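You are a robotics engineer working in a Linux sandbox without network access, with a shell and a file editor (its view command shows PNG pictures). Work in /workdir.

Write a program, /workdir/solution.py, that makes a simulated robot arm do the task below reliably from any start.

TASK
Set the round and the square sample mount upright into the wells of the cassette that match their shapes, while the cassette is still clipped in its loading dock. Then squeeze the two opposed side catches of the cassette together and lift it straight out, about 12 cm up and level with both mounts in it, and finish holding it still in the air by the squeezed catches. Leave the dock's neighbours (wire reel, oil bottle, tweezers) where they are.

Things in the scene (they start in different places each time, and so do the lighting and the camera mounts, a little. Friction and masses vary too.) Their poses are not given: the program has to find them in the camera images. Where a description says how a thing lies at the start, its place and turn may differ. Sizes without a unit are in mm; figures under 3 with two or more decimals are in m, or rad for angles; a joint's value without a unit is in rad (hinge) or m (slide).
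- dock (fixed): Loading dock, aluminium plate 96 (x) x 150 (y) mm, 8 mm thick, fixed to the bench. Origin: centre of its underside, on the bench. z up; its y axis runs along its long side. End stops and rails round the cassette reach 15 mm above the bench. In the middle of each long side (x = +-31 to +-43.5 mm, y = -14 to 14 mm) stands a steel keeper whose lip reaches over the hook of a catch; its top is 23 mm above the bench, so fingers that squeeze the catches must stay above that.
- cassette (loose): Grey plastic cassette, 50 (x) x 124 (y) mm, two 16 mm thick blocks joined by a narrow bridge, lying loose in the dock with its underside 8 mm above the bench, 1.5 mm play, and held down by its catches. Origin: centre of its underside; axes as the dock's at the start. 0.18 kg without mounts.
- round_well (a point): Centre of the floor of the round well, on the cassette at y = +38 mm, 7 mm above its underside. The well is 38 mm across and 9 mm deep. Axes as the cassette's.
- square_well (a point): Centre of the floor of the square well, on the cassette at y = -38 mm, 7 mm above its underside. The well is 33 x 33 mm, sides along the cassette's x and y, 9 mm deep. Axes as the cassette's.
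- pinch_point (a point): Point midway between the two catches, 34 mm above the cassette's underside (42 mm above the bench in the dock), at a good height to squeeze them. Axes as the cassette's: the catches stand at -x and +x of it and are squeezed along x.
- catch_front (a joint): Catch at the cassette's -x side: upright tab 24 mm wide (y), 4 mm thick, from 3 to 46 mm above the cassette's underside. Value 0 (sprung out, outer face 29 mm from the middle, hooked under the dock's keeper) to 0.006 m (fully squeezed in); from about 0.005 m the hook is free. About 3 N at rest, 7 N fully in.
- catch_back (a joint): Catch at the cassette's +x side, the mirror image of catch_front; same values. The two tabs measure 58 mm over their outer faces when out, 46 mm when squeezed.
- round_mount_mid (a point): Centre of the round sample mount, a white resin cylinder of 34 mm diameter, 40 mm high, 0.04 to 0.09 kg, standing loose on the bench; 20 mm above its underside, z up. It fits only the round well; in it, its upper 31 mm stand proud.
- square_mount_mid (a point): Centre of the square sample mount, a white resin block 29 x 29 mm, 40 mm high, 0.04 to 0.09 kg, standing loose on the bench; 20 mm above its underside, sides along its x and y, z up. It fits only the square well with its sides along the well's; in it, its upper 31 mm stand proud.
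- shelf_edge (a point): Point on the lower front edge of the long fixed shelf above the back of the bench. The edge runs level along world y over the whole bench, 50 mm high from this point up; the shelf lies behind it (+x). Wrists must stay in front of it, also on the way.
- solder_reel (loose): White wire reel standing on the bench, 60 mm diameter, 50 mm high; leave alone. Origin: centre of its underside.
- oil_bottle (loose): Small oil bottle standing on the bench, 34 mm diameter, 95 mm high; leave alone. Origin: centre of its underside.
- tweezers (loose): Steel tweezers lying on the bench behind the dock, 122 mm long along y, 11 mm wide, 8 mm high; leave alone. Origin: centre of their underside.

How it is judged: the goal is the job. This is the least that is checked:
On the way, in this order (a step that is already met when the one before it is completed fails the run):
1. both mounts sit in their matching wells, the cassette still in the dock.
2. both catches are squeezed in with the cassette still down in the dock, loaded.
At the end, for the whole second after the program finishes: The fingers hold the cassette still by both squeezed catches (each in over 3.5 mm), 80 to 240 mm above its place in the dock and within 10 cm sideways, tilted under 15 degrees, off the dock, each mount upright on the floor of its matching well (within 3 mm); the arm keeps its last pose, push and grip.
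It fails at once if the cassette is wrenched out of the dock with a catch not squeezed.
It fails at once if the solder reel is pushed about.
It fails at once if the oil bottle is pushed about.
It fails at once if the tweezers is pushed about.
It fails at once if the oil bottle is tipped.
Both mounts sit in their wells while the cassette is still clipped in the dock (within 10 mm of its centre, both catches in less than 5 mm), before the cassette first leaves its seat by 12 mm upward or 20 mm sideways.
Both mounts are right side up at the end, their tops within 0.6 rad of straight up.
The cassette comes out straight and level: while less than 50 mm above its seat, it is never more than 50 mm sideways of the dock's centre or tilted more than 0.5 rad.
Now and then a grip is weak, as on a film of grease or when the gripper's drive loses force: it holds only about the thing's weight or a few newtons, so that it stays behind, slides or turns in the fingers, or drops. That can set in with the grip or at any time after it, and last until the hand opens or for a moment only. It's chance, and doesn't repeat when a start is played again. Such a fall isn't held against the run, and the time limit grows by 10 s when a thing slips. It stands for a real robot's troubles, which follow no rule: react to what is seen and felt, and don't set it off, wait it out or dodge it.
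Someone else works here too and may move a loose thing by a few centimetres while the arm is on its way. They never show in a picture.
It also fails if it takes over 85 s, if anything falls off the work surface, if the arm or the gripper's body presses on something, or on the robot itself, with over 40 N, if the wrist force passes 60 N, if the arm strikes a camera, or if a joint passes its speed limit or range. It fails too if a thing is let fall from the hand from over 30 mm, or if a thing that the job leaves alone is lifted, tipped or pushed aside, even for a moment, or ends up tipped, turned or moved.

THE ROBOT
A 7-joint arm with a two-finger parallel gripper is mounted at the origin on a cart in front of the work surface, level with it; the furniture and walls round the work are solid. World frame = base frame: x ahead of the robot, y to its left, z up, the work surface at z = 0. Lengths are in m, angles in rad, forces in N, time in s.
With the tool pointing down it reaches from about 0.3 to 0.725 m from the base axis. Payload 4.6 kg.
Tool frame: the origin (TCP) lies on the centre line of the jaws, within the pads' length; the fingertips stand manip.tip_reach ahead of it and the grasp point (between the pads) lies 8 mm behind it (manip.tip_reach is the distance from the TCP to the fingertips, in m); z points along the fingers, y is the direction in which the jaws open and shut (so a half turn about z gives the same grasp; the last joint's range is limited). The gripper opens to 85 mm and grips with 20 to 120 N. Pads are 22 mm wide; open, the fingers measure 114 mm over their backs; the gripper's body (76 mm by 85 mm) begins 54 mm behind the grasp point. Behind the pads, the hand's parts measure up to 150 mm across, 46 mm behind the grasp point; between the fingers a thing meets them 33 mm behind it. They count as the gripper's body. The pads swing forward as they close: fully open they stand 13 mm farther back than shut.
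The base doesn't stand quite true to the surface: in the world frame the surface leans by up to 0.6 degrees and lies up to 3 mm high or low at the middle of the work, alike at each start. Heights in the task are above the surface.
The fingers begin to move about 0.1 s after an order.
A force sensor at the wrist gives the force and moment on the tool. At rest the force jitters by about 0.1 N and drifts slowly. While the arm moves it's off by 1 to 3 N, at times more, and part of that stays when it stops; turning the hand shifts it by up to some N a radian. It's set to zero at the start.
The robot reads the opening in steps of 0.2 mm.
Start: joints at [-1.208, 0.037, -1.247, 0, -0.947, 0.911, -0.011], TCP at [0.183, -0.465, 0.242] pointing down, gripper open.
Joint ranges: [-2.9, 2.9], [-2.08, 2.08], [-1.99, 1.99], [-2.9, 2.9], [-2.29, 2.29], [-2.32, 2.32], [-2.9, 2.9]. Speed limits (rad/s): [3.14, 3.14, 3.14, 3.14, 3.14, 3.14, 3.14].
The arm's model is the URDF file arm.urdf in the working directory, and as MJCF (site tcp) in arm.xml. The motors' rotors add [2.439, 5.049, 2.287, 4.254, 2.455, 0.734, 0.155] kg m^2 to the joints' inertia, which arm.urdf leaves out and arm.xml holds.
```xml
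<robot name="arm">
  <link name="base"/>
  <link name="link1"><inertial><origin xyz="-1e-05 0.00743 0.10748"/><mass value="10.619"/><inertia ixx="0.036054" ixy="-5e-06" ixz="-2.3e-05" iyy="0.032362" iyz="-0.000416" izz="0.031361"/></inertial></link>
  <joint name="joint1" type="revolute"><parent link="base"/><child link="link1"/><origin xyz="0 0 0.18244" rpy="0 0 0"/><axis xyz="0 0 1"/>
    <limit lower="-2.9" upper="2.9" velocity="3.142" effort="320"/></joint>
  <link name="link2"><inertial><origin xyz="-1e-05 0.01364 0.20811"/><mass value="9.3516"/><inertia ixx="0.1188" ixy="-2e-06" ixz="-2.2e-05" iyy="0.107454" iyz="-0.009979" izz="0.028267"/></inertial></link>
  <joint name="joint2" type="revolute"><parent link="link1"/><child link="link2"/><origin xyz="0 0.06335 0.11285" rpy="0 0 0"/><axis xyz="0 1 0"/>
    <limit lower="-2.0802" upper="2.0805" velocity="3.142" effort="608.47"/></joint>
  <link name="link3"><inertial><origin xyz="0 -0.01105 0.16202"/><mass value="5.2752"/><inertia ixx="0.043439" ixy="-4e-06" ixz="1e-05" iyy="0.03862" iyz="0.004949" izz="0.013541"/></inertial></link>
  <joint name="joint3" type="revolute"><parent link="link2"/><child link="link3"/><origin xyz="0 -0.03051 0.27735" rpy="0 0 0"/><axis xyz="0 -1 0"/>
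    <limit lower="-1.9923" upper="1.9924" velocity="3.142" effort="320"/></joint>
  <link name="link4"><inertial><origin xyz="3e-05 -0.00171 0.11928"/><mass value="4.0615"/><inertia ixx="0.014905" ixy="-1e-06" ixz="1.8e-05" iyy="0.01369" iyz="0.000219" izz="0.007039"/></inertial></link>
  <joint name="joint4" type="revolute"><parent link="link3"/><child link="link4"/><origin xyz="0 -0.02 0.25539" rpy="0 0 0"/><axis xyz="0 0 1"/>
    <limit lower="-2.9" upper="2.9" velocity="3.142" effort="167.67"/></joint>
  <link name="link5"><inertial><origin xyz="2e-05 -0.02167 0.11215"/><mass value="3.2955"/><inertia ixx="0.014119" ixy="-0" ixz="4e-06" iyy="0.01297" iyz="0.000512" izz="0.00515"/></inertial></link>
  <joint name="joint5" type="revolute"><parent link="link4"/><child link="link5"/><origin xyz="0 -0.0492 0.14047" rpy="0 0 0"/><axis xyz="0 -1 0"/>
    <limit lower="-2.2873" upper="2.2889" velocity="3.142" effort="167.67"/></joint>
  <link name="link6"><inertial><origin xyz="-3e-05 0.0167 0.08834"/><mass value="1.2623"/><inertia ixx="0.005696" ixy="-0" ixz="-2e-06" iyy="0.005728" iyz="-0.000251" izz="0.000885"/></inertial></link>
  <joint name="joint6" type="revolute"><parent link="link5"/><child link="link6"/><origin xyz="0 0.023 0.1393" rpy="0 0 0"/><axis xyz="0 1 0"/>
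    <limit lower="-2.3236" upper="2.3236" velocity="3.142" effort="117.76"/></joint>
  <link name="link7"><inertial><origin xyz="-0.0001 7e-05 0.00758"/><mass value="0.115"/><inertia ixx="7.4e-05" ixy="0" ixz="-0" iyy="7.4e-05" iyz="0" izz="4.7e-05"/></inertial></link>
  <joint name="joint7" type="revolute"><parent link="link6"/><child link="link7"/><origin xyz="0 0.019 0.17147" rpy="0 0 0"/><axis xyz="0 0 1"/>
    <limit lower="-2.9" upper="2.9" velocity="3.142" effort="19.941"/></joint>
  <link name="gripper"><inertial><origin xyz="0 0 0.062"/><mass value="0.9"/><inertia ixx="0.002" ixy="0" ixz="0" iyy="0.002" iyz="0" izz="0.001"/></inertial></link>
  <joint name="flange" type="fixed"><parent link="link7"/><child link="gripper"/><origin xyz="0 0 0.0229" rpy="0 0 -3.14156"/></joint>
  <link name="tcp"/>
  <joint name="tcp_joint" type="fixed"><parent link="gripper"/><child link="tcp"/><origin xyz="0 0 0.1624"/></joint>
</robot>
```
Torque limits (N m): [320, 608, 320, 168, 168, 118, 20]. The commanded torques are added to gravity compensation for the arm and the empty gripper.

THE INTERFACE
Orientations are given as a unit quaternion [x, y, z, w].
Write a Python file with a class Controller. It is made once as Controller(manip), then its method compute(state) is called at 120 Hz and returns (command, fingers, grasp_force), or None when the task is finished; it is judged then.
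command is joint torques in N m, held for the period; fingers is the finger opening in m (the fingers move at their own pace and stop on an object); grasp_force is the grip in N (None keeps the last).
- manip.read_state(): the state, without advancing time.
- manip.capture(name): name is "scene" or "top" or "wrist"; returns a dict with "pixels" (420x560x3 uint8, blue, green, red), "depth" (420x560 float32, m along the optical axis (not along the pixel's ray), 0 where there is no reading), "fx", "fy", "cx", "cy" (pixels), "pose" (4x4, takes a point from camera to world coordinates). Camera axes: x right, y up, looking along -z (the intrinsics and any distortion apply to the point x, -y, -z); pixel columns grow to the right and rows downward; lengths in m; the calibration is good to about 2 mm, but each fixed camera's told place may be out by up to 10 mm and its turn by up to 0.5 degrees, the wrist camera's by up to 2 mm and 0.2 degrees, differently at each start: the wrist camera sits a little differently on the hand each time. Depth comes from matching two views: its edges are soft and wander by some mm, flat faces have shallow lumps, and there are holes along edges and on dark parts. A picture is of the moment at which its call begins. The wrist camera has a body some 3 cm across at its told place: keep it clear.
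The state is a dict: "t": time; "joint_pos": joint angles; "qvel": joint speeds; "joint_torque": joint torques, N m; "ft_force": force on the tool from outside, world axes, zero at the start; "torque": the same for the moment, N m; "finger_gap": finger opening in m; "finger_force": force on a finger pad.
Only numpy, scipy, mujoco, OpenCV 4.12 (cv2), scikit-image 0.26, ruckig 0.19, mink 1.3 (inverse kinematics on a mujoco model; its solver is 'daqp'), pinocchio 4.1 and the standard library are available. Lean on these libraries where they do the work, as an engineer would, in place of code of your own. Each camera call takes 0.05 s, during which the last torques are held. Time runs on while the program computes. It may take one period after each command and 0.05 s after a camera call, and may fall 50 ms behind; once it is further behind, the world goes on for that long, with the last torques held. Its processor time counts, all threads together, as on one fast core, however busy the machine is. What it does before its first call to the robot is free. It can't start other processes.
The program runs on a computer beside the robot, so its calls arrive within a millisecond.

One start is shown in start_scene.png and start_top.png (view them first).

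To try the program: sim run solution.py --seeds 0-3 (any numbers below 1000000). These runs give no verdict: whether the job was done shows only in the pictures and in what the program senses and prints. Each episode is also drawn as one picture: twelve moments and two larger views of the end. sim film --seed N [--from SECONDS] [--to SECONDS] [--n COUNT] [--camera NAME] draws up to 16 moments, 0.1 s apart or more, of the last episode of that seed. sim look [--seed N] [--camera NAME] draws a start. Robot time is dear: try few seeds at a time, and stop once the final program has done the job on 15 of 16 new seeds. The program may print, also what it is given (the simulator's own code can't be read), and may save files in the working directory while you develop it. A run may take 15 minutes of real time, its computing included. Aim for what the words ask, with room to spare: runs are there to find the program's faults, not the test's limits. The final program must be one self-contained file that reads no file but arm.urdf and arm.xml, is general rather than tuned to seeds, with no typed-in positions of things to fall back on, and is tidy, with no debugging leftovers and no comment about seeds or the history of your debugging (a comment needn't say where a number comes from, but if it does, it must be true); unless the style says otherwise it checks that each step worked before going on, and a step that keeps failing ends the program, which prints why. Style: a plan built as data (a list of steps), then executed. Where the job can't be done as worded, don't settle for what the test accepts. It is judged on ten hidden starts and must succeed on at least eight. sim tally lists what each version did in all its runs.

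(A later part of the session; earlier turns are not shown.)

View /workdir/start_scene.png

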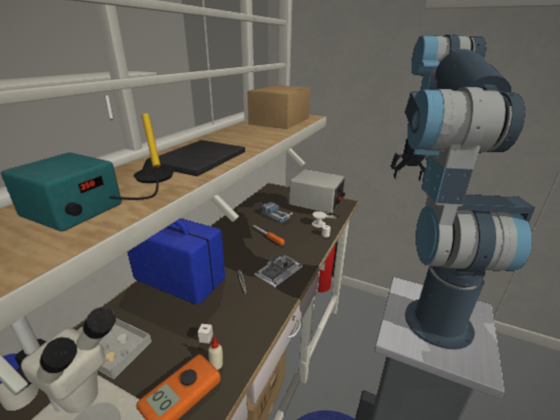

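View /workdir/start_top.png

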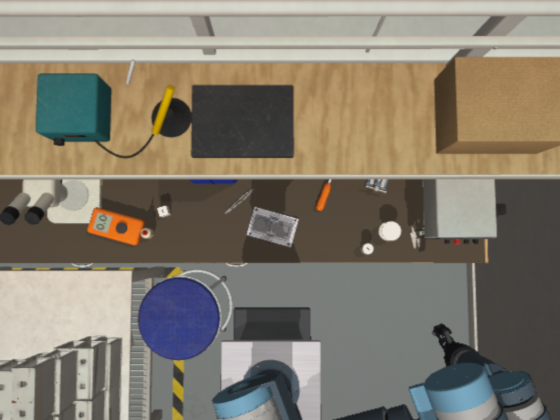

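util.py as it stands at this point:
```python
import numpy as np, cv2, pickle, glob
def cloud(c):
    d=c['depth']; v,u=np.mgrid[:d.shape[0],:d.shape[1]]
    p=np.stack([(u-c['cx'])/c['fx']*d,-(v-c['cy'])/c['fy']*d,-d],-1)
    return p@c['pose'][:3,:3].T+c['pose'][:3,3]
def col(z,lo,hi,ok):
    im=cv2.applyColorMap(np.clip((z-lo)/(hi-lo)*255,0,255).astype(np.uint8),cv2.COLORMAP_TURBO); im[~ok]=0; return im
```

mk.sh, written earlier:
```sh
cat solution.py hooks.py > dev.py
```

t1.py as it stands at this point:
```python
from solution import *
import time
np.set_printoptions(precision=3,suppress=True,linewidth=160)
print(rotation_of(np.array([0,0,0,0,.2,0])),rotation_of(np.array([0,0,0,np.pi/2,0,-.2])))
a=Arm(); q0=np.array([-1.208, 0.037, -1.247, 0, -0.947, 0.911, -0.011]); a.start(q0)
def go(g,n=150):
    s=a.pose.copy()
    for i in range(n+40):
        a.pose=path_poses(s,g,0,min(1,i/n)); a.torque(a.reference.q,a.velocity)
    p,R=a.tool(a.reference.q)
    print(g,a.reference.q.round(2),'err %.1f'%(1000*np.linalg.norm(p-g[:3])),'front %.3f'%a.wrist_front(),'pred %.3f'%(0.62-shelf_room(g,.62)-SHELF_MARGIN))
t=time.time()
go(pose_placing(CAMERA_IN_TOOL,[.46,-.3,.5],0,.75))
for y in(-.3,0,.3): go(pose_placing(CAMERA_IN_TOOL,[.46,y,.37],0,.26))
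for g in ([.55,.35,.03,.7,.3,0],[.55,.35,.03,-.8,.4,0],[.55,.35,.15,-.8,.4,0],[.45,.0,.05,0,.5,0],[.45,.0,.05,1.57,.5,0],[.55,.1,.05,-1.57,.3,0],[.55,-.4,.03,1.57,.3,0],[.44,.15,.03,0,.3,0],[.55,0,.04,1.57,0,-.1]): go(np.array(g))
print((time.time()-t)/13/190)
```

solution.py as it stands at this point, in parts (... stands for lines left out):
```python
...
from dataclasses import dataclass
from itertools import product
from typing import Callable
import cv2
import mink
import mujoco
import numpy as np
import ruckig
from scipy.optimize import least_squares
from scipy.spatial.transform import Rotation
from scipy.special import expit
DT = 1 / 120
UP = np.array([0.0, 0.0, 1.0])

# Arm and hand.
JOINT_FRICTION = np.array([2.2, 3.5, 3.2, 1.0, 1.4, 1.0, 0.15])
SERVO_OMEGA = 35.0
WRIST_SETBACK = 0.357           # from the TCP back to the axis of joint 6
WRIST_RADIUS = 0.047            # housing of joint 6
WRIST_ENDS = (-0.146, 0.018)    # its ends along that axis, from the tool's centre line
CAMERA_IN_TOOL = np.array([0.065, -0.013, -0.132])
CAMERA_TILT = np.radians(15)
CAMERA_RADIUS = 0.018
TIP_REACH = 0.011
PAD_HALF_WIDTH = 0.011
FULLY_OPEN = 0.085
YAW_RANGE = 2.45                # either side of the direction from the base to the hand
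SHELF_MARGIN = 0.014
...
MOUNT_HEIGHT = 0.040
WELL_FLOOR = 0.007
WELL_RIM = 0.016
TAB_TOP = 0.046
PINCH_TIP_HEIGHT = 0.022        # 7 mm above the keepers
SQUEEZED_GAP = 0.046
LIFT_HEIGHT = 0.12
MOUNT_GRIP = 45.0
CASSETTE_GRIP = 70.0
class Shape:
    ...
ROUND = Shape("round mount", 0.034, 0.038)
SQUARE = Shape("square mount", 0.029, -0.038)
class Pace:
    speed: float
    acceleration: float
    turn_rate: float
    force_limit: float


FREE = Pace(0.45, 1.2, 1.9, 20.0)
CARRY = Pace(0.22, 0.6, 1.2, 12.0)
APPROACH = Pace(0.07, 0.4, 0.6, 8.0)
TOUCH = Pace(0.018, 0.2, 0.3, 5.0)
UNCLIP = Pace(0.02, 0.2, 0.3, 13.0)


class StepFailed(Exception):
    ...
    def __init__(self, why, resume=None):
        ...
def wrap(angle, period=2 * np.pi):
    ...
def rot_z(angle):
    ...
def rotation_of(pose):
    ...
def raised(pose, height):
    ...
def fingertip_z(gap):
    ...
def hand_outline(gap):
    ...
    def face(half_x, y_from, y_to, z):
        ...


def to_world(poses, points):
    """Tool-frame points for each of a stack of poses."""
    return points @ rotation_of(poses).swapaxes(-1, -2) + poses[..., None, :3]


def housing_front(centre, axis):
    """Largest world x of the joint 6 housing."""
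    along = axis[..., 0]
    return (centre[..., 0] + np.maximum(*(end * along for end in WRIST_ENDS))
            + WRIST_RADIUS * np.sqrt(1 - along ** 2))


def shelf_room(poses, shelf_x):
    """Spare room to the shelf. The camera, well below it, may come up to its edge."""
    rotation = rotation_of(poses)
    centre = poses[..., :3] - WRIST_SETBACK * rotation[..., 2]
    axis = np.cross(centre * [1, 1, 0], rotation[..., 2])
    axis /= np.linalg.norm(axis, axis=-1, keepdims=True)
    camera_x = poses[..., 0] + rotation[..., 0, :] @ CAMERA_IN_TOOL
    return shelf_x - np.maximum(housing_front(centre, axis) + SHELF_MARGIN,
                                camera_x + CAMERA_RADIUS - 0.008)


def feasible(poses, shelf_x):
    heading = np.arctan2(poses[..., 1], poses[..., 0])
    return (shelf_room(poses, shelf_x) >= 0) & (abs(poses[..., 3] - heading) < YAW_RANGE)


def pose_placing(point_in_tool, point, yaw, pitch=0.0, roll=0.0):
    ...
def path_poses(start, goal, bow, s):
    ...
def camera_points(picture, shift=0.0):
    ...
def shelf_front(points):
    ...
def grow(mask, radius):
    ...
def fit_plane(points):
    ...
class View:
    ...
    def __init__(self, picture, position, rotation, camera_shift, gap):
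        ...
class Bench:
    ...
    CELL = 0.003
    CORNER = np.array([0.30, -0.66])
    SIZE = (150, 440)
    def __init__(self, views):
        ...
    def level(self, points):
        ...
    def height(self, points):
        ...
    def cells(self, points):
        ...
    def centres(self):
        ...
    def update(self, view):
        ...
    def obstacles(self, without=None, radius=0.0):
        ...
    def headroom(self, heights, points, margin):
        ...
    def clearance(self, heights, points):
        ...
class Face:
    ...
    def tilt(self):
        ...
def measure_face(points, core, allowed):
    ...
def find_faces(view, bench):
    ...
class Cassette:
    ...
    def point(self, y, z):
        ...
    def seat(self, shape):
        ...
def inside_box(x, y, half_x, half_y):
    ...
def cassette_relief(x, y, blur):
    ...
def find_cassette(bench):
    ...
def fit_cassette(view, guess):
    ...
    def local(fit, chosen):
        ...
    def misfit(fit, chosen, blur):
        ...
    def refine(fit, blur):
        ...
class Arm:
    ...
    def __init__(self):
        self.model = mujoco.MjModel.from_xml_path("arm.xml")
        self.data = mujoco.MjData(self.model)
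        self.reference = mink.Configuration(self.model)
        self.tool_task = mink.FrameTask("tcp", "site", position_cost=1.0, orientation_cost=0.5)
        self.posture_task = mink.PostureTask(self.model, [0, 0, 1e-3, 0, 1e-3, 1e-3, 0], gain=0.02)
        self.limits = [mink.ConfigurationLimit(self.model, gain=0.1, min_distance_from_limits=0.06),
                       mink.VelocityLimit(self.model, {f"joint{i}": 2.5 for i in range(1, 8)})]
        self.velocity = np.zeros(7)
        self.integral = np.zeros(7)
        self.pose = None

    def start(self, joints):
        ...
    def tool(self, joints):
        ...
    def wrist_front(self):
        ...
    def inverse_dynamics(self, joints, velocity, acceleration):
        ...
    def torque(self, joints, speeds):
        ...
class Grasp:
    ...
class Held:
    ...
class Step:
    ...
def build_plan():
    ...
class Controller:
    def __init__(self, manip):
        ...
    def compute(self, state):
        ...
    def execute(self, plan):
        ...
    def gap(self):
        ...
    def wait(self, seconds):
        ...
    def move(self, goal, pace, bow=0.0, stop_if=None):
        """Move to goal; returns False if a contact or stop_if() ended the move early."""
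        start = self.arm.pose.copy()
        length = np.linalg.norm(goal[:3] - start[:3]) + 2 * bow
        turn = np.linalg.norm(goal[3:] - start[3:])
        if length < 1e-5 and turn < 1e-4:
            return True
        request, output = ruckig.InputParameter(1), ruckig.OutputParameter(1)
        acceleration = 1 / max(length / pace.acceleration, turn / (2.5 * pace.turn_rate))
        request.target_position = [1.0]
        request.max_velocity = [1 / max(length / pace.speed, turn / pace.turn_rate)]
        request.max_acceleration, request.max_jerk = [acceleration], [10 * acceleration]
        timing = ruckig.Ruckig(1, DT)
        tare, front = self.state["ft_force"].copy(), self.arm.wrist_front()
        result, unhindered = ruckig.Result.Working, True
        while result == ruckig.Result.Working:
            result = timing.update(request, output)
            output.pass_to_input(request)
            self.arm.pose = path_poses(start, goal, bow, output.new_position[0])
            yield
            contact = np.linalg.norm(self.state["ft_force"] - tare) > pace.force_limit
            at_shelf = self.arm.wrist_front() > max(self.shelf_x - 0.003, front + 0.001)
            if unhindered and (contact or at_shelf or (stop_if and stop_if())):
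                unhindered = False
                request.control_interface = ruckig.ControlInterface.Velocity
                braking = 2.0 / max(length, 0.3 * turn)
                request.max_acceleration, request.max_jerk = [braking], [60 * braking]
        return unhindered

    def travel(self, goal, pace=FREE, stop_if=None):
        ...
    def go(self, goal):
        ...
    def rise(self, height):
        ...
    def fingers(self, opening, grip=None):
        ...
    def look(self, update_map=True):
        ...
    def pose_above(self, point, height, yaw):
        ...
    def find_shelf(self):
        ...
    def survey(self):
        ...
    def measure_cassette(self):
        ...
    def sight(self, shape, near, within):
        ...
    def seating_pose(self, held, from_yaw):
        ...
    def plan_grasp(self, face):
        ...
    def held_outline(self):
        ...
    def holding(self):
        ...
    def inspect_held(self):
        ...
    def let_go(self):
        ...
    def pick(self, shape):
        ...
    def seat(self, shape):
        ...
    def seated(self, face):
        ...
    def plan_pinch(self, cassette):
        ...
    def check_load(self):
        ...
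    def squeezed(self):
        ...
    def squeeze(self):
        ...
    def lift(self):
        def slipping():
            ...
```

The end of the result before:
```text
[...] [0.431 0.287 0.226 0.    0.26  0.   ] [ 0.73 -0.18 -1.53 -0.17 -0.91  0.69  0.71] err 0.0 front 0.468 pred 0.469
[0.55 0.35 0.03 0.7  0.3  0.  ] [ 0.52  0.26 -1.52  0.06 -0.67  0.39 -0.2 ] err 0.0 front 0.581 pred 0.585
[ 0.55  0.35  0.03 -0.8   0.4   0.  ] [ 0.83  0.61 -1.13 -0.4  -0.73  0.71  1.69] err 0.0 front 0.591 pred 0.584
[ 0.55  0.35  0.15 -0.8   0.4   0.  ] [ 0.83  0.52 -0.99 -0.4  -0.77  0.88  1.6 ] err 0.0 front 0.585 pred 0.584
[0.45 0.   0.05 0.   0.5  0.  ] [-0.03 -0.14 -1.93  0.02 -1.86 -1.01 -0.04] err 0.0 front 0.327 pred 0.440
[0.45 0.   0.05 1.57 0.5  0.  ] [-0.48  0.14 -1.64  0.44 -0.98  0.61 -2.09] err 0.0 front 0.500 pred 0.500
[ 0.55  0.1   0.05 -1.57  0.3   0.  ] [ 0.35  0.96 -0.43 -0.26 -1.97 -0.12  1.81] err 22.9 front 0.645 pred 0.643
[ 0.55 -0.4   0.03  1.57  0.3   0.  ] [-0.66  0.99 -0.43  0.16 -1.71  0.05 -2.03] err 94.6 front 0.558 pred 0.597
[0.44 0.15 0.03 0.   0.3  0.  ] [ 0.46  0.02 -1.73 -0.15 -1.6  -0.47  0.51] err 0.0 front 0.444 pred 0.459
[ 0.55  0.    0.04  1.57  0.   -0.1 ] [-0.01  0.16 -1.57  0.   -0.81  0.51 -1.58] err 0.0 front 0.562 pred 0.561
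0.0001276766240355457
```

```bash
cd /workdir; python - <<'E'
s=open('solution.py').read()
s=s.replace('[0, 0, 1e-3, 0, 1e-3, 1e-3, 0], gain=0.02)','[0, 0, 0, 0, 1e-3, 0, 0], gain=0.02)')
s=s.replace('''        self.data = mujoco.MjData(self.model)
''','''        self.model.joint("joint5").range = (-1.6, -0.3)     # keeps the spare joint on one branch
        self.model.opt.disableflags |= mujoco.mjtDisableBit.mjDSBL_CONSTRAINT
        self.data = mujoco.MjData(self.model)
''')
open('solution.py','w').write(s)
E
sed -i 's/\[.55,0,.04,1.57,0,-.1\]/[.55,0,.04,1.57,0,-.1],[.45,0,.05,0,.3,0],[.45,0,.05,0,.4,0],[.5,-.2,.03,0,.78,0],[.5,-.3,.03,0,.78,0],[.5,-.3,.03,1.57,.78,0],[.5,.2,.03,1.57,.78,0],[.5,.2,.03,-1.57,-.78,0]/' t1.py; python t1.py
```

```text
[[ 0.98  -0.     0.199]
 [-0.    -1.    -0.   ]
 [ 0.199  0.    -0.98 ]] [[ 0.     0.98   0.199]
 [ 1.    -0.    -0.   ]
 [ 0.     0.199 -0.98 ]]
[ 0.502 -0.313  0.359  0.     0.75   0.   ] [-1.06 -0.31 -1.56  0.64 -0.95  0.54 -0.98] err 0.0 front 0.307 pred 0.456
[ 0.431 -0.313  0.226  0.     0.26   0.   ] [-0.8  -0.11 -1.45  0.19 -0.95  0.67 -0.78] err 0.0 front 0.386 pred 0.456
[ 0.431 -0.013  0.226  0.     0.26   0.   ] [-0.06 -0.57 -1.82  0.02 -0.95  0.68 -0.06] err 0.0 front 0.387 pred 0.456
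[0.431 0.287 0.226 0.    0.26  0.   ] [ 0.73 -0.16 -1.51 -0.17 -0.95  0.66  0.71] err 0.0 front 0.468 pred 0.469
[0.55 0.35 0.03 0.7  0.3  0.  ] [ 0.52  0.34 -1.38  0.06 -0.95  0.17 -0.2 ] err 0.0 front 0.581 pred 0.585
[ 0.55  0.35  0.03 -0.8   0.4   0.  ] [ 0.84  0.68 -1.   -0.4  -0.95  0.55  1.68] err 0.0 front 0.590 pred 0.584
[ 0.55  0.35  0.15 -0.8   0.4   0.  ] [ 0.84  0.58 -0.88 -0.4  -0.95  0.75  1.59] err 0.0 front 0.585 pred 0.584
[0.45 0.   0.05 0.   0.5  0.  ] [-0.02 -0.23 -1.93  0.01 -1.54 -0.56 -0.03] err 25.7 front 0.363 pred 0.440
[0.45 0.   0.05 1.57 0.5  0.  ] [-0.48  0.15 -1.64  0.44 -0.99  0.61 -2.09] err 0.0 front 0.500 pred 0.500
[ 0.55  0.1   0.05 -1.57  0.3   0.  ] [ 0.33  0.72 -0.78 -0.24 -1.51  0.24  1.8 ] err 29.5 front 0.660 pred 0.643
[ 0.55 -0.4   0.03  1.57  0.3   0.  ] [-0.63  0.83 -0.72  0.14 -0.9   0.8  -1.99] err 76.4 front 0.618 pred 0.597
[0.44 0.15 0.03 0.   0.3  0.  ] [ 0.46 -0.19 -1.92 -0.14 -1.2  -0.06  0.5 ] err 0.0 front 0.443 pred 0.459
[ 0.55  0.    0.04  1.57  0.   -0.1 ] [-0.01  0.2  -1.49  0.   -0.95  0.39 -1.58] err 0.0 front 0.562 pred 0.561
[0.45 0.   0.05 0.   0.3  0.  ] [-0.02 -0.27 -1.93  0.01 -1.3  -0.12 -0.02] err 0.0 front 0.392 pred 0.469
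[0.45 0.   0.05 0.   0.4  0.  ] [-0.02 -0.25 -1.93  0.01 -1.54 -0.48 -0.03] err 2.1 front 0.361 pred 0.454
[ 0.5  -0.2   0.03  0.    0.78  0.  ] [-1.    0.12 -1.93  0.86 -1.54 -0.68 -1.52] err 28.8 front 0.327 pred 0.449
[ 0.5  -0.3   0.03  0.    0.78  0.  ] [-1.18  0.15 -1.93  0.93 -1.34 -0.39 -1.71] err 0.0 front 0.295 pred 0.449
[ 0.5  -0.3   0.03  1.57  0.78  0.  ] [-0.92  1.26 -0.3   0.54 -0.96  1.22 -2.32] err 0.0 front 0.547 pred 0.548
[0.5  0.2  0.03 1.57 0.78 0.  ] [-0.27  0.35 -1.64  0.75 -0.95  0.51 -2.05] err 0.0 front 0.550 pred 0.548
[ 0.5   0.2   0.03 -1.57 -0.78  0.  ] [-0.25  0.28 -1.73  0.76 -0.74  0.69  1.09] err 0.0 front 0.550 pred 0.548
0.00020393031811424594
```

```bash
cd /workdir; python - <<'E'
s=open('solution.py').read()
s=s.replace('''    heading = np.arctan2(poses[..., 1], poses[..., 0])
    return (shelf_room(poses, shelf_x) >= 0) & (abs(poses[..., 3] - heading) < YAW_RANGE)
''','''    wrist = wrist_centre(poses)
    reach = np.hypot(wrist[..., 0], wrist[..., 1])
    return ((shelf_room(poses, shelf_x) >= 0) & (abs(poses[..., 3] - heading(poses)) < YAW_RANGE)
            & (WRIST_REACH[0] < reach) & (reach < WRIST_REACH[1]))
''')
s=s.replace('''def housing_front(''','''def wrist_centre(poses):
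    return poses[..., :3] - WRIST_SETBACK * rotation_of(poses)[..., 2]


def heading(poses):
    """Direction from the base to the wrist."""
    wrist = wrist_centre(poses)
    return np.arctan2(wrist[..., 1], wrist[..., 0])


def housing_front(''')
s=s.replace('''    rotation = rotation_of(poses)
    centre = poses[..., :3] - WRIST_SETBACK * rotation[..., 2]
''','''    rotation, centre = rotation_of(poses), wrist_centre(poses)
''')
s=s.replace('''CAMERA_IN_TOOL = np''','''WRIST_REACH = (0.33, 0.73)      # from the base axis
CAMERA_IN_TOOL = np''',1)
s=s.replace("turn = np.linalg.norm(goal[3:] - start[3:])","turn = np.linalg.norm(goal[3:] - start[3:]) + abs(heading(goal) - heading(start))")
s=s.replace("FREE = Pace(0.45, 1.2, 1.9, 20.0)","FREE = Pace(0.45, 1.2, 2.1, 20.0)")
s=s.replace('2.5 for i in range(1, 8)','2.7 for i in range(1, 8)')
open('solution.py','w').write(s)
E
sh mk.sh; sim run dev.py --seeds 1
```

```text
seed 1: ran (26.52 s)
  peaks (forces smoothed over 0.04 s; joint_speed as a share of its limit): {'wrist_N': 22.02, 'joint_speed': 0.7}
  printed:
      11.4 Grasp(pose=array([ 0.5519, -0.232 ,  0.0321,  1.8326,  0.    ,  0.    ]), clearance=np.float64(0.015))
      13.6 round mount  [ 1.9 -1.3  1.3] 0.018
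      13.6 Grasp(pose=array([ 0.5538, -0.2333,  0.0334,  0.5236,  0.    ,  0.    ]), clearance=np.float64(0.003))
      16.2 round mount  [0.1 0.1 0.6] 0.014
      17.8 round mount held [ 0.  -0.5 -0.1] 0.003
      20.9 round mount held [ 0.4 -0.5  0. ] 0.002
      23.7 round mount  [0.2 0.3 0.4] 0.009
      23.7 Grasp(pose=array([ 0.4987,  0.1929,  0.0314, -0.1845,  0.0873,  0.    ]), clearance=np.float64(0.018000000000000002))
      25.2 square mount  [ 1.7 -1.   1.3] 0.009
    25.2 s: 'pick square mount' failed: there is no room to grasp the square mount
    25.2 s: 'pick square mount' failed: there is no room to grasp the square mount
    25.2 s: 'pick square mount' failed: there is no room to grasp the square mount
    25.2 s: 'pick square mount' failed: there is no room to grasp the square mount
    25.2 s: 'pick square mount' failed: there is no room to grasp the square mount
    Giving up: 'pick square mount' failed 5 times.
    shelf 0.6226 min room mm 18.3 shift [1.2549 1.006  0.    ] Cassette(origin=array([ 0.5511, -0.0142,  0.0091]), yaw=np.float64(0.4075995028971231))
    data/run_17992226266.pkl
seed 1 drawn, picture: /workdir/pics/film_5_1.png
1 run
```

```bash
cd /workdir; cat > show.py <<'E'
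import sys
from util import *
from solution import *
np.set_printoptions(precision=4,suppress=True,linewidth=160)
def load(f=None):
    return pickle.load(open(f or sorted(glob.glob('data/run_*'))[-1],'rb'))
def mkview(c): return View(c['pic'],*c['tool'],c['shift'],c['gap'])
def sheet(R,idx,out='pics/m.png',cols=2):
    t=[]
    for i in idx:
        c=R['caps'][i]; v=mkview(c); a=c['pic']['pixels'].copy(); cv2.putText(a,'%d t=%.1f'%(i,c['t']),(5,20),0,.6,(0,255,0),2)
        z=v.points[...,2]; lo=max(-.01,c['tool'][0][2]-.04) if c['held'] else -.01
        b=col(z,lo,lo+.09,v.valid); b[v.hand]//=3
        t.append(np.hstack([a,b]))
    while len(t)%cols: t.append(t[0]*0)
    im=np.vstack([np.hstack(t[i:i+cols]) for i in range(0,len(t),cols)])
    cv2.imwrite(out,cv2.resize(im,None,fx=.8,fy=.8,interpolation=cv2.INTER_AREA))
E
python - <<'E'
from show import *
R=load(); sheet(R,range(1,13))
cv2.imwrite('pics/m2.png',cv2.resize(col(R['heights'],0,.1,R['heights']!=0)[::-1,::-1],None,fx=3.5,fy=3.5,interpolation=0))
L=R['log']; 
for r in L[(L[:,0]>16.3)&(L[:,0]<23.3)][::12]: print(r[0].round(2),((r[7:10]-r[1:4])*1000).round(2),r[9].round(4),r[10:13].round(1),r[13:15].round(4))
print(abs(L[1:,7:10]-L[:-1,1:4]).max(0))
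E
```

View /workdir/pics/m.png

View /workdir/pics/m2.png

```text
16.31 [-0.01 -0.03  0.2 ] 0.0771 [0.3 2.8 0.5] [0.056 0.   ]
16.41 [-0.08 -0.05  0.4 ] 0.0721 [0.3 2.4 0.2] [0.056 0.   ]
16.51 [-0.08 -0.06  0.56] 0.0653 [-0.3  2.  -0.4] [0.056 0.   ]
16.61 [-0.07 -0.08  0.57] 0.0583 [0.4 2.4 0. ] [0.056 0.   ]
16.71 [-0.02 -0.1   0.6 ] 0.0513 [0.1 2.5 0. ] [0.056 0.   ]
16.81 [-0.05 -0.11  0.61] 0.0443 [-0.1  2.7  0. ] [0.056 0.   ]
16.91 [-0.05 -0.09  0.45] 0.0378 [ 0.6  2.2 -0.5] [0.056 0.   ]
17.01 [ 0.01 -0.04  0.14] 0.0345 [ 0.1  2.3 -0.3] [0.056 0.   ]
17.11 [ 0.04 -0.04  0.14] 0.0342 [0.1 2.3 0.4] [0.056 0.   ]
17.21 [ 0.05 -0.01  0.13] 0.0342 [0.1 2.6 0.2] [0.0554 0.    ]
17.31 [0.07 0.01 0.13] 0.0342 [0.2 2.5 0.1] [0.0416 0.    ]
17.41 [ 0.09 -0.05  0.25] 0.0343 [-4.1  3.8 21.5] [ 0.0325 43.0206]
17.51 [ 0.08 -0.    0.22] 0.0343 [-4.   3.8 21.8] [ 0.0325 43.0266]
17.61 [ 0.1   0.01 -0.07] 0.0344 [-0.9  2.4  9.9] [ 0.0325 44.2461]
17.76 [ 0.06  0.   -0.1 ] 0.0344 [-0.7  2.4  9.2] [ 0.0325 44.2253]
17.86 [-0.12  0.06 -0.88] 0.0348 [ 0.7  2.7 -0.8] [ 0.0325 44.6183]
17.96 [-0.18  0.1  -1.24] 0.041 [ 0.2  2.9 -1.7] [ 0.0325 44.6268]
18.06 [-0.03  0.02 -1.46] 0.0533 [ 0.9  3.1 -1.2] [ 0.0325 44.6293]
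18.16 [-0.    0.04 -1.61] 0.0704 [ 0.3  2.6 -0.3] [ 0.0325 44.6296]
18.26 [ 0.01 -0.01 -1.26] 0.0878 [1.2 2.7 0.5] [ 0.0325 44.6297]
18.36 [-0.01  0.02 -0.81] 0.1 [0.3 2.5 0.3] [ 0.0325 44.6296]
18.46 [-0.01  0.05 -0.23] 0.1064 [-0.   2.1  0.2] [ 0.0325 44.6294]
18.56 [-0.04  0.05 -0.12] 0.1074 [ 0.   2.3 -0.9] [ 0.0325 44.6292]
18.66 [ 0.12 -0.19  0.13] 0.1077 [ 0.7  1.6 -0.4] [ 0.0325 44.6305]
18.76 [-0.05 -0.6   0.17] 0.1077 [ 0.4  1.8 -0.1] [ 0.0325 44.631 ]
18.86 [ 0.02 -1.12  0.02] 0.1076 [0.2 1.9 0.1] [ 0.0325 44.6309]
18.96 [ 0.11 -1.66  0.04] 0.1076 [ 0.5  2.  -0.6] [ 0.0325 44.6315]
19.06 [ 0.16 -1.86  0.04] 0.1076 [-0.3  2.  -1.1] [ 0.0325 44.6318]
19.16 [ 0.15 -1.83  0.01] 0.1075 [-0.7  1.2 -1. ] [ 0.0325 44.6325]
19.26 [ 0.14 -1.84  0.01] 0.1075 [ 1.1  1.5 -0.8] [ 0.0325 44.6326]
19.36 [ 0.11 -1.83 -0.03] 0.1075 [ 0.6  2.2 -1.1] [ 0.0325 44.6329]
19.46 [ 0.15 -1.82  0.02] 0.1076 [ 0.9  1.7 -0.3] [ 0.0325 44.6332]
19.56 [ 0.11 -1.88 -0.01] 0.1075 [ 0.8  2.  -0.8] [ 0.0325 44.6334]
19.66 [ 0.13 -1.84 -0.01] 0.1075 [-1.1  2.1 -0.1] [ 0.0325 44.6338]
19.76 [ 0.05 -1.75 -0.02] 0.1075 [ 1.   2.  -0.1] [ 0.0325 44.634 ]
19.86 [ 0.01 -1.41 -0.01] 0.1075 [ 0.3  2.6 -1.1] [ 0.0325 44.6343]
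19.96 [-0.05 -0.9   0.03] 0.1076 [ 0.2  3.2 -0.3] [ 0.0325 44.6348]
20.06 [-0.05 -0.4  -0.  ] 0.1075 [-0.6  3.  -0.4] [ 0.0325 44.6347]
20.16 [ 0.04 -0.02  0.03] 0.1076 [ 0.4  2.9 -0.5] [ 0.0325 44.6349]
20.26 [ 0.13 -0.01  0.12] 0.1072 [ 0.7  2.5 -0.3] [ 0.0325 44.6355]
20.36 [ 0.08 -0.03  0.62] 0.1032 [-0.2  2.7  0.2] [ 0.0325 44.6357]
20.46 [-0.   -0.03  0.85] 0.0941 [ 1.2  2.2 -1.2] [ 0.0325 44.6354]
20.56 [ 0.02 -0.06  0.62] 0.0846 [ 0.4  2.  -0.9] [ 0.0325 44.6356]
20.66 [ 0.   -0.02  0.13] 0.0801 [ 0.3  1.7 -0.8] [ 0.0325 44.6358]
20.76 [ 0.06 -0.02  0.13] 0.0797 [0.3 1.9 0.1] [ 0.0325 44.6346]
20.91 [ 0.04 -0.06  0.13] 0.0797 [ 0.2  1.8 -0.1] [ 0.0325 44.6346]
21.01 [ 0.01 -0.04  0.17] 0.0787 [0.5 2.5 0.4] [ 0.0325 44.6355]
21.11 [-0.07  0.01  0.33] 0.0744 [ 0.4  2.4 -0.2] [ 0.0325 44.6357]
21.21 [-0.03  0.04  0.41] 0.0684 [ 0.3  2.3 -1. ] [ 0.0325 44.6351]
21.31 [-0.03  0.04  0.11] 0.0644 [ 0.3  2.5 -0.8] [ 0.0325 44.6356]
21.41 [0.04 0.03 0.12] 0.0638 [ 0.3  2.5 -0.4] [ 0.0325 44.6354]
21.51 [ 0.04 -0.01  0.09] 0.0638 [ 0.3  2.4 -0.3] [ 0.0325 44.6359]
21.61 [-0.02  0.05  0.16] 0.0635 [-0.   2.2  0.1] [ 0.0325 44.6354]
21.71 [-0.04  0.06 -0.01] 0.0618 [-0.   2.4 -0.1] [ 0.0325 44.6355]
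21.81 [-0.06  0.03  0.04] 0.0601 [ 0.5  2.4 -0. ] [ 0.0325 44.6353]
21.91 [0.01 0.05 0.14] 0.0584 [-0.1  2.1 -0.3] [ 0.0325 44.635 ]
22.01 [0.01 0.02 0.14] 0.0566 [ 0.5  2.4 -0.9] [ 0.0325 44.6356]
22.11 [0.   0.01 0.17] 0.0548 [ 0.6  2.6 -0.5] [ 0.0325 44.6356]
22.21 [-0.01  0.01  0.15] 0.053 [ 0.5  2.3 -0.4] [ 0.0325 44.6354]
22.31 [-0.01  0.02  0.12] 0.0511 [ 0.7  2.2 -0.5] [ 0.0325 44.6352]
22.41 [0.   0.04 0.16] 0.0494 [ 0.4  2.3 -0.5] [ 0.0325 44.6356]
22.51 [0.05 0.02 0.25] 0.0485 [-2.9  1.7 16.7] [ 0.0325 46.1081]
22.61 [-0.02  0.02  0.15] 0.0484 [-0.1  2.3  0.3] [0.0348 0.    ]
22.71 [0.   0.03 0.11] 0.0484 [0.3 2.4 0.2] [0.0475 0.    ]
22.81 [-0.12  0.01  0.  ] 0.0482 [0.5 2.4 0.3] [0.0479 0.    ]
22.91 [-0.06  0.04 -0.45] 0.0484 [ 0.5  2.4 -0.3] [0.0479 0.    ]
23.01 [ 0.13  0.04 -1.24] 0.0536 [ 0.7  2.6 -0.3] [0.0479 0.    ]
23.11 [ 0.1  -0.   -1.65] 0.0672 [-0.1  2.5 -2. ] [0.0479 0.    ]
23.21 [ 0.1  -0.01 -1.68] 0.0865 [1.3 2.2 0.1] [0.0479 0.    ]
[0.0006 0.0004 0.0007]
```

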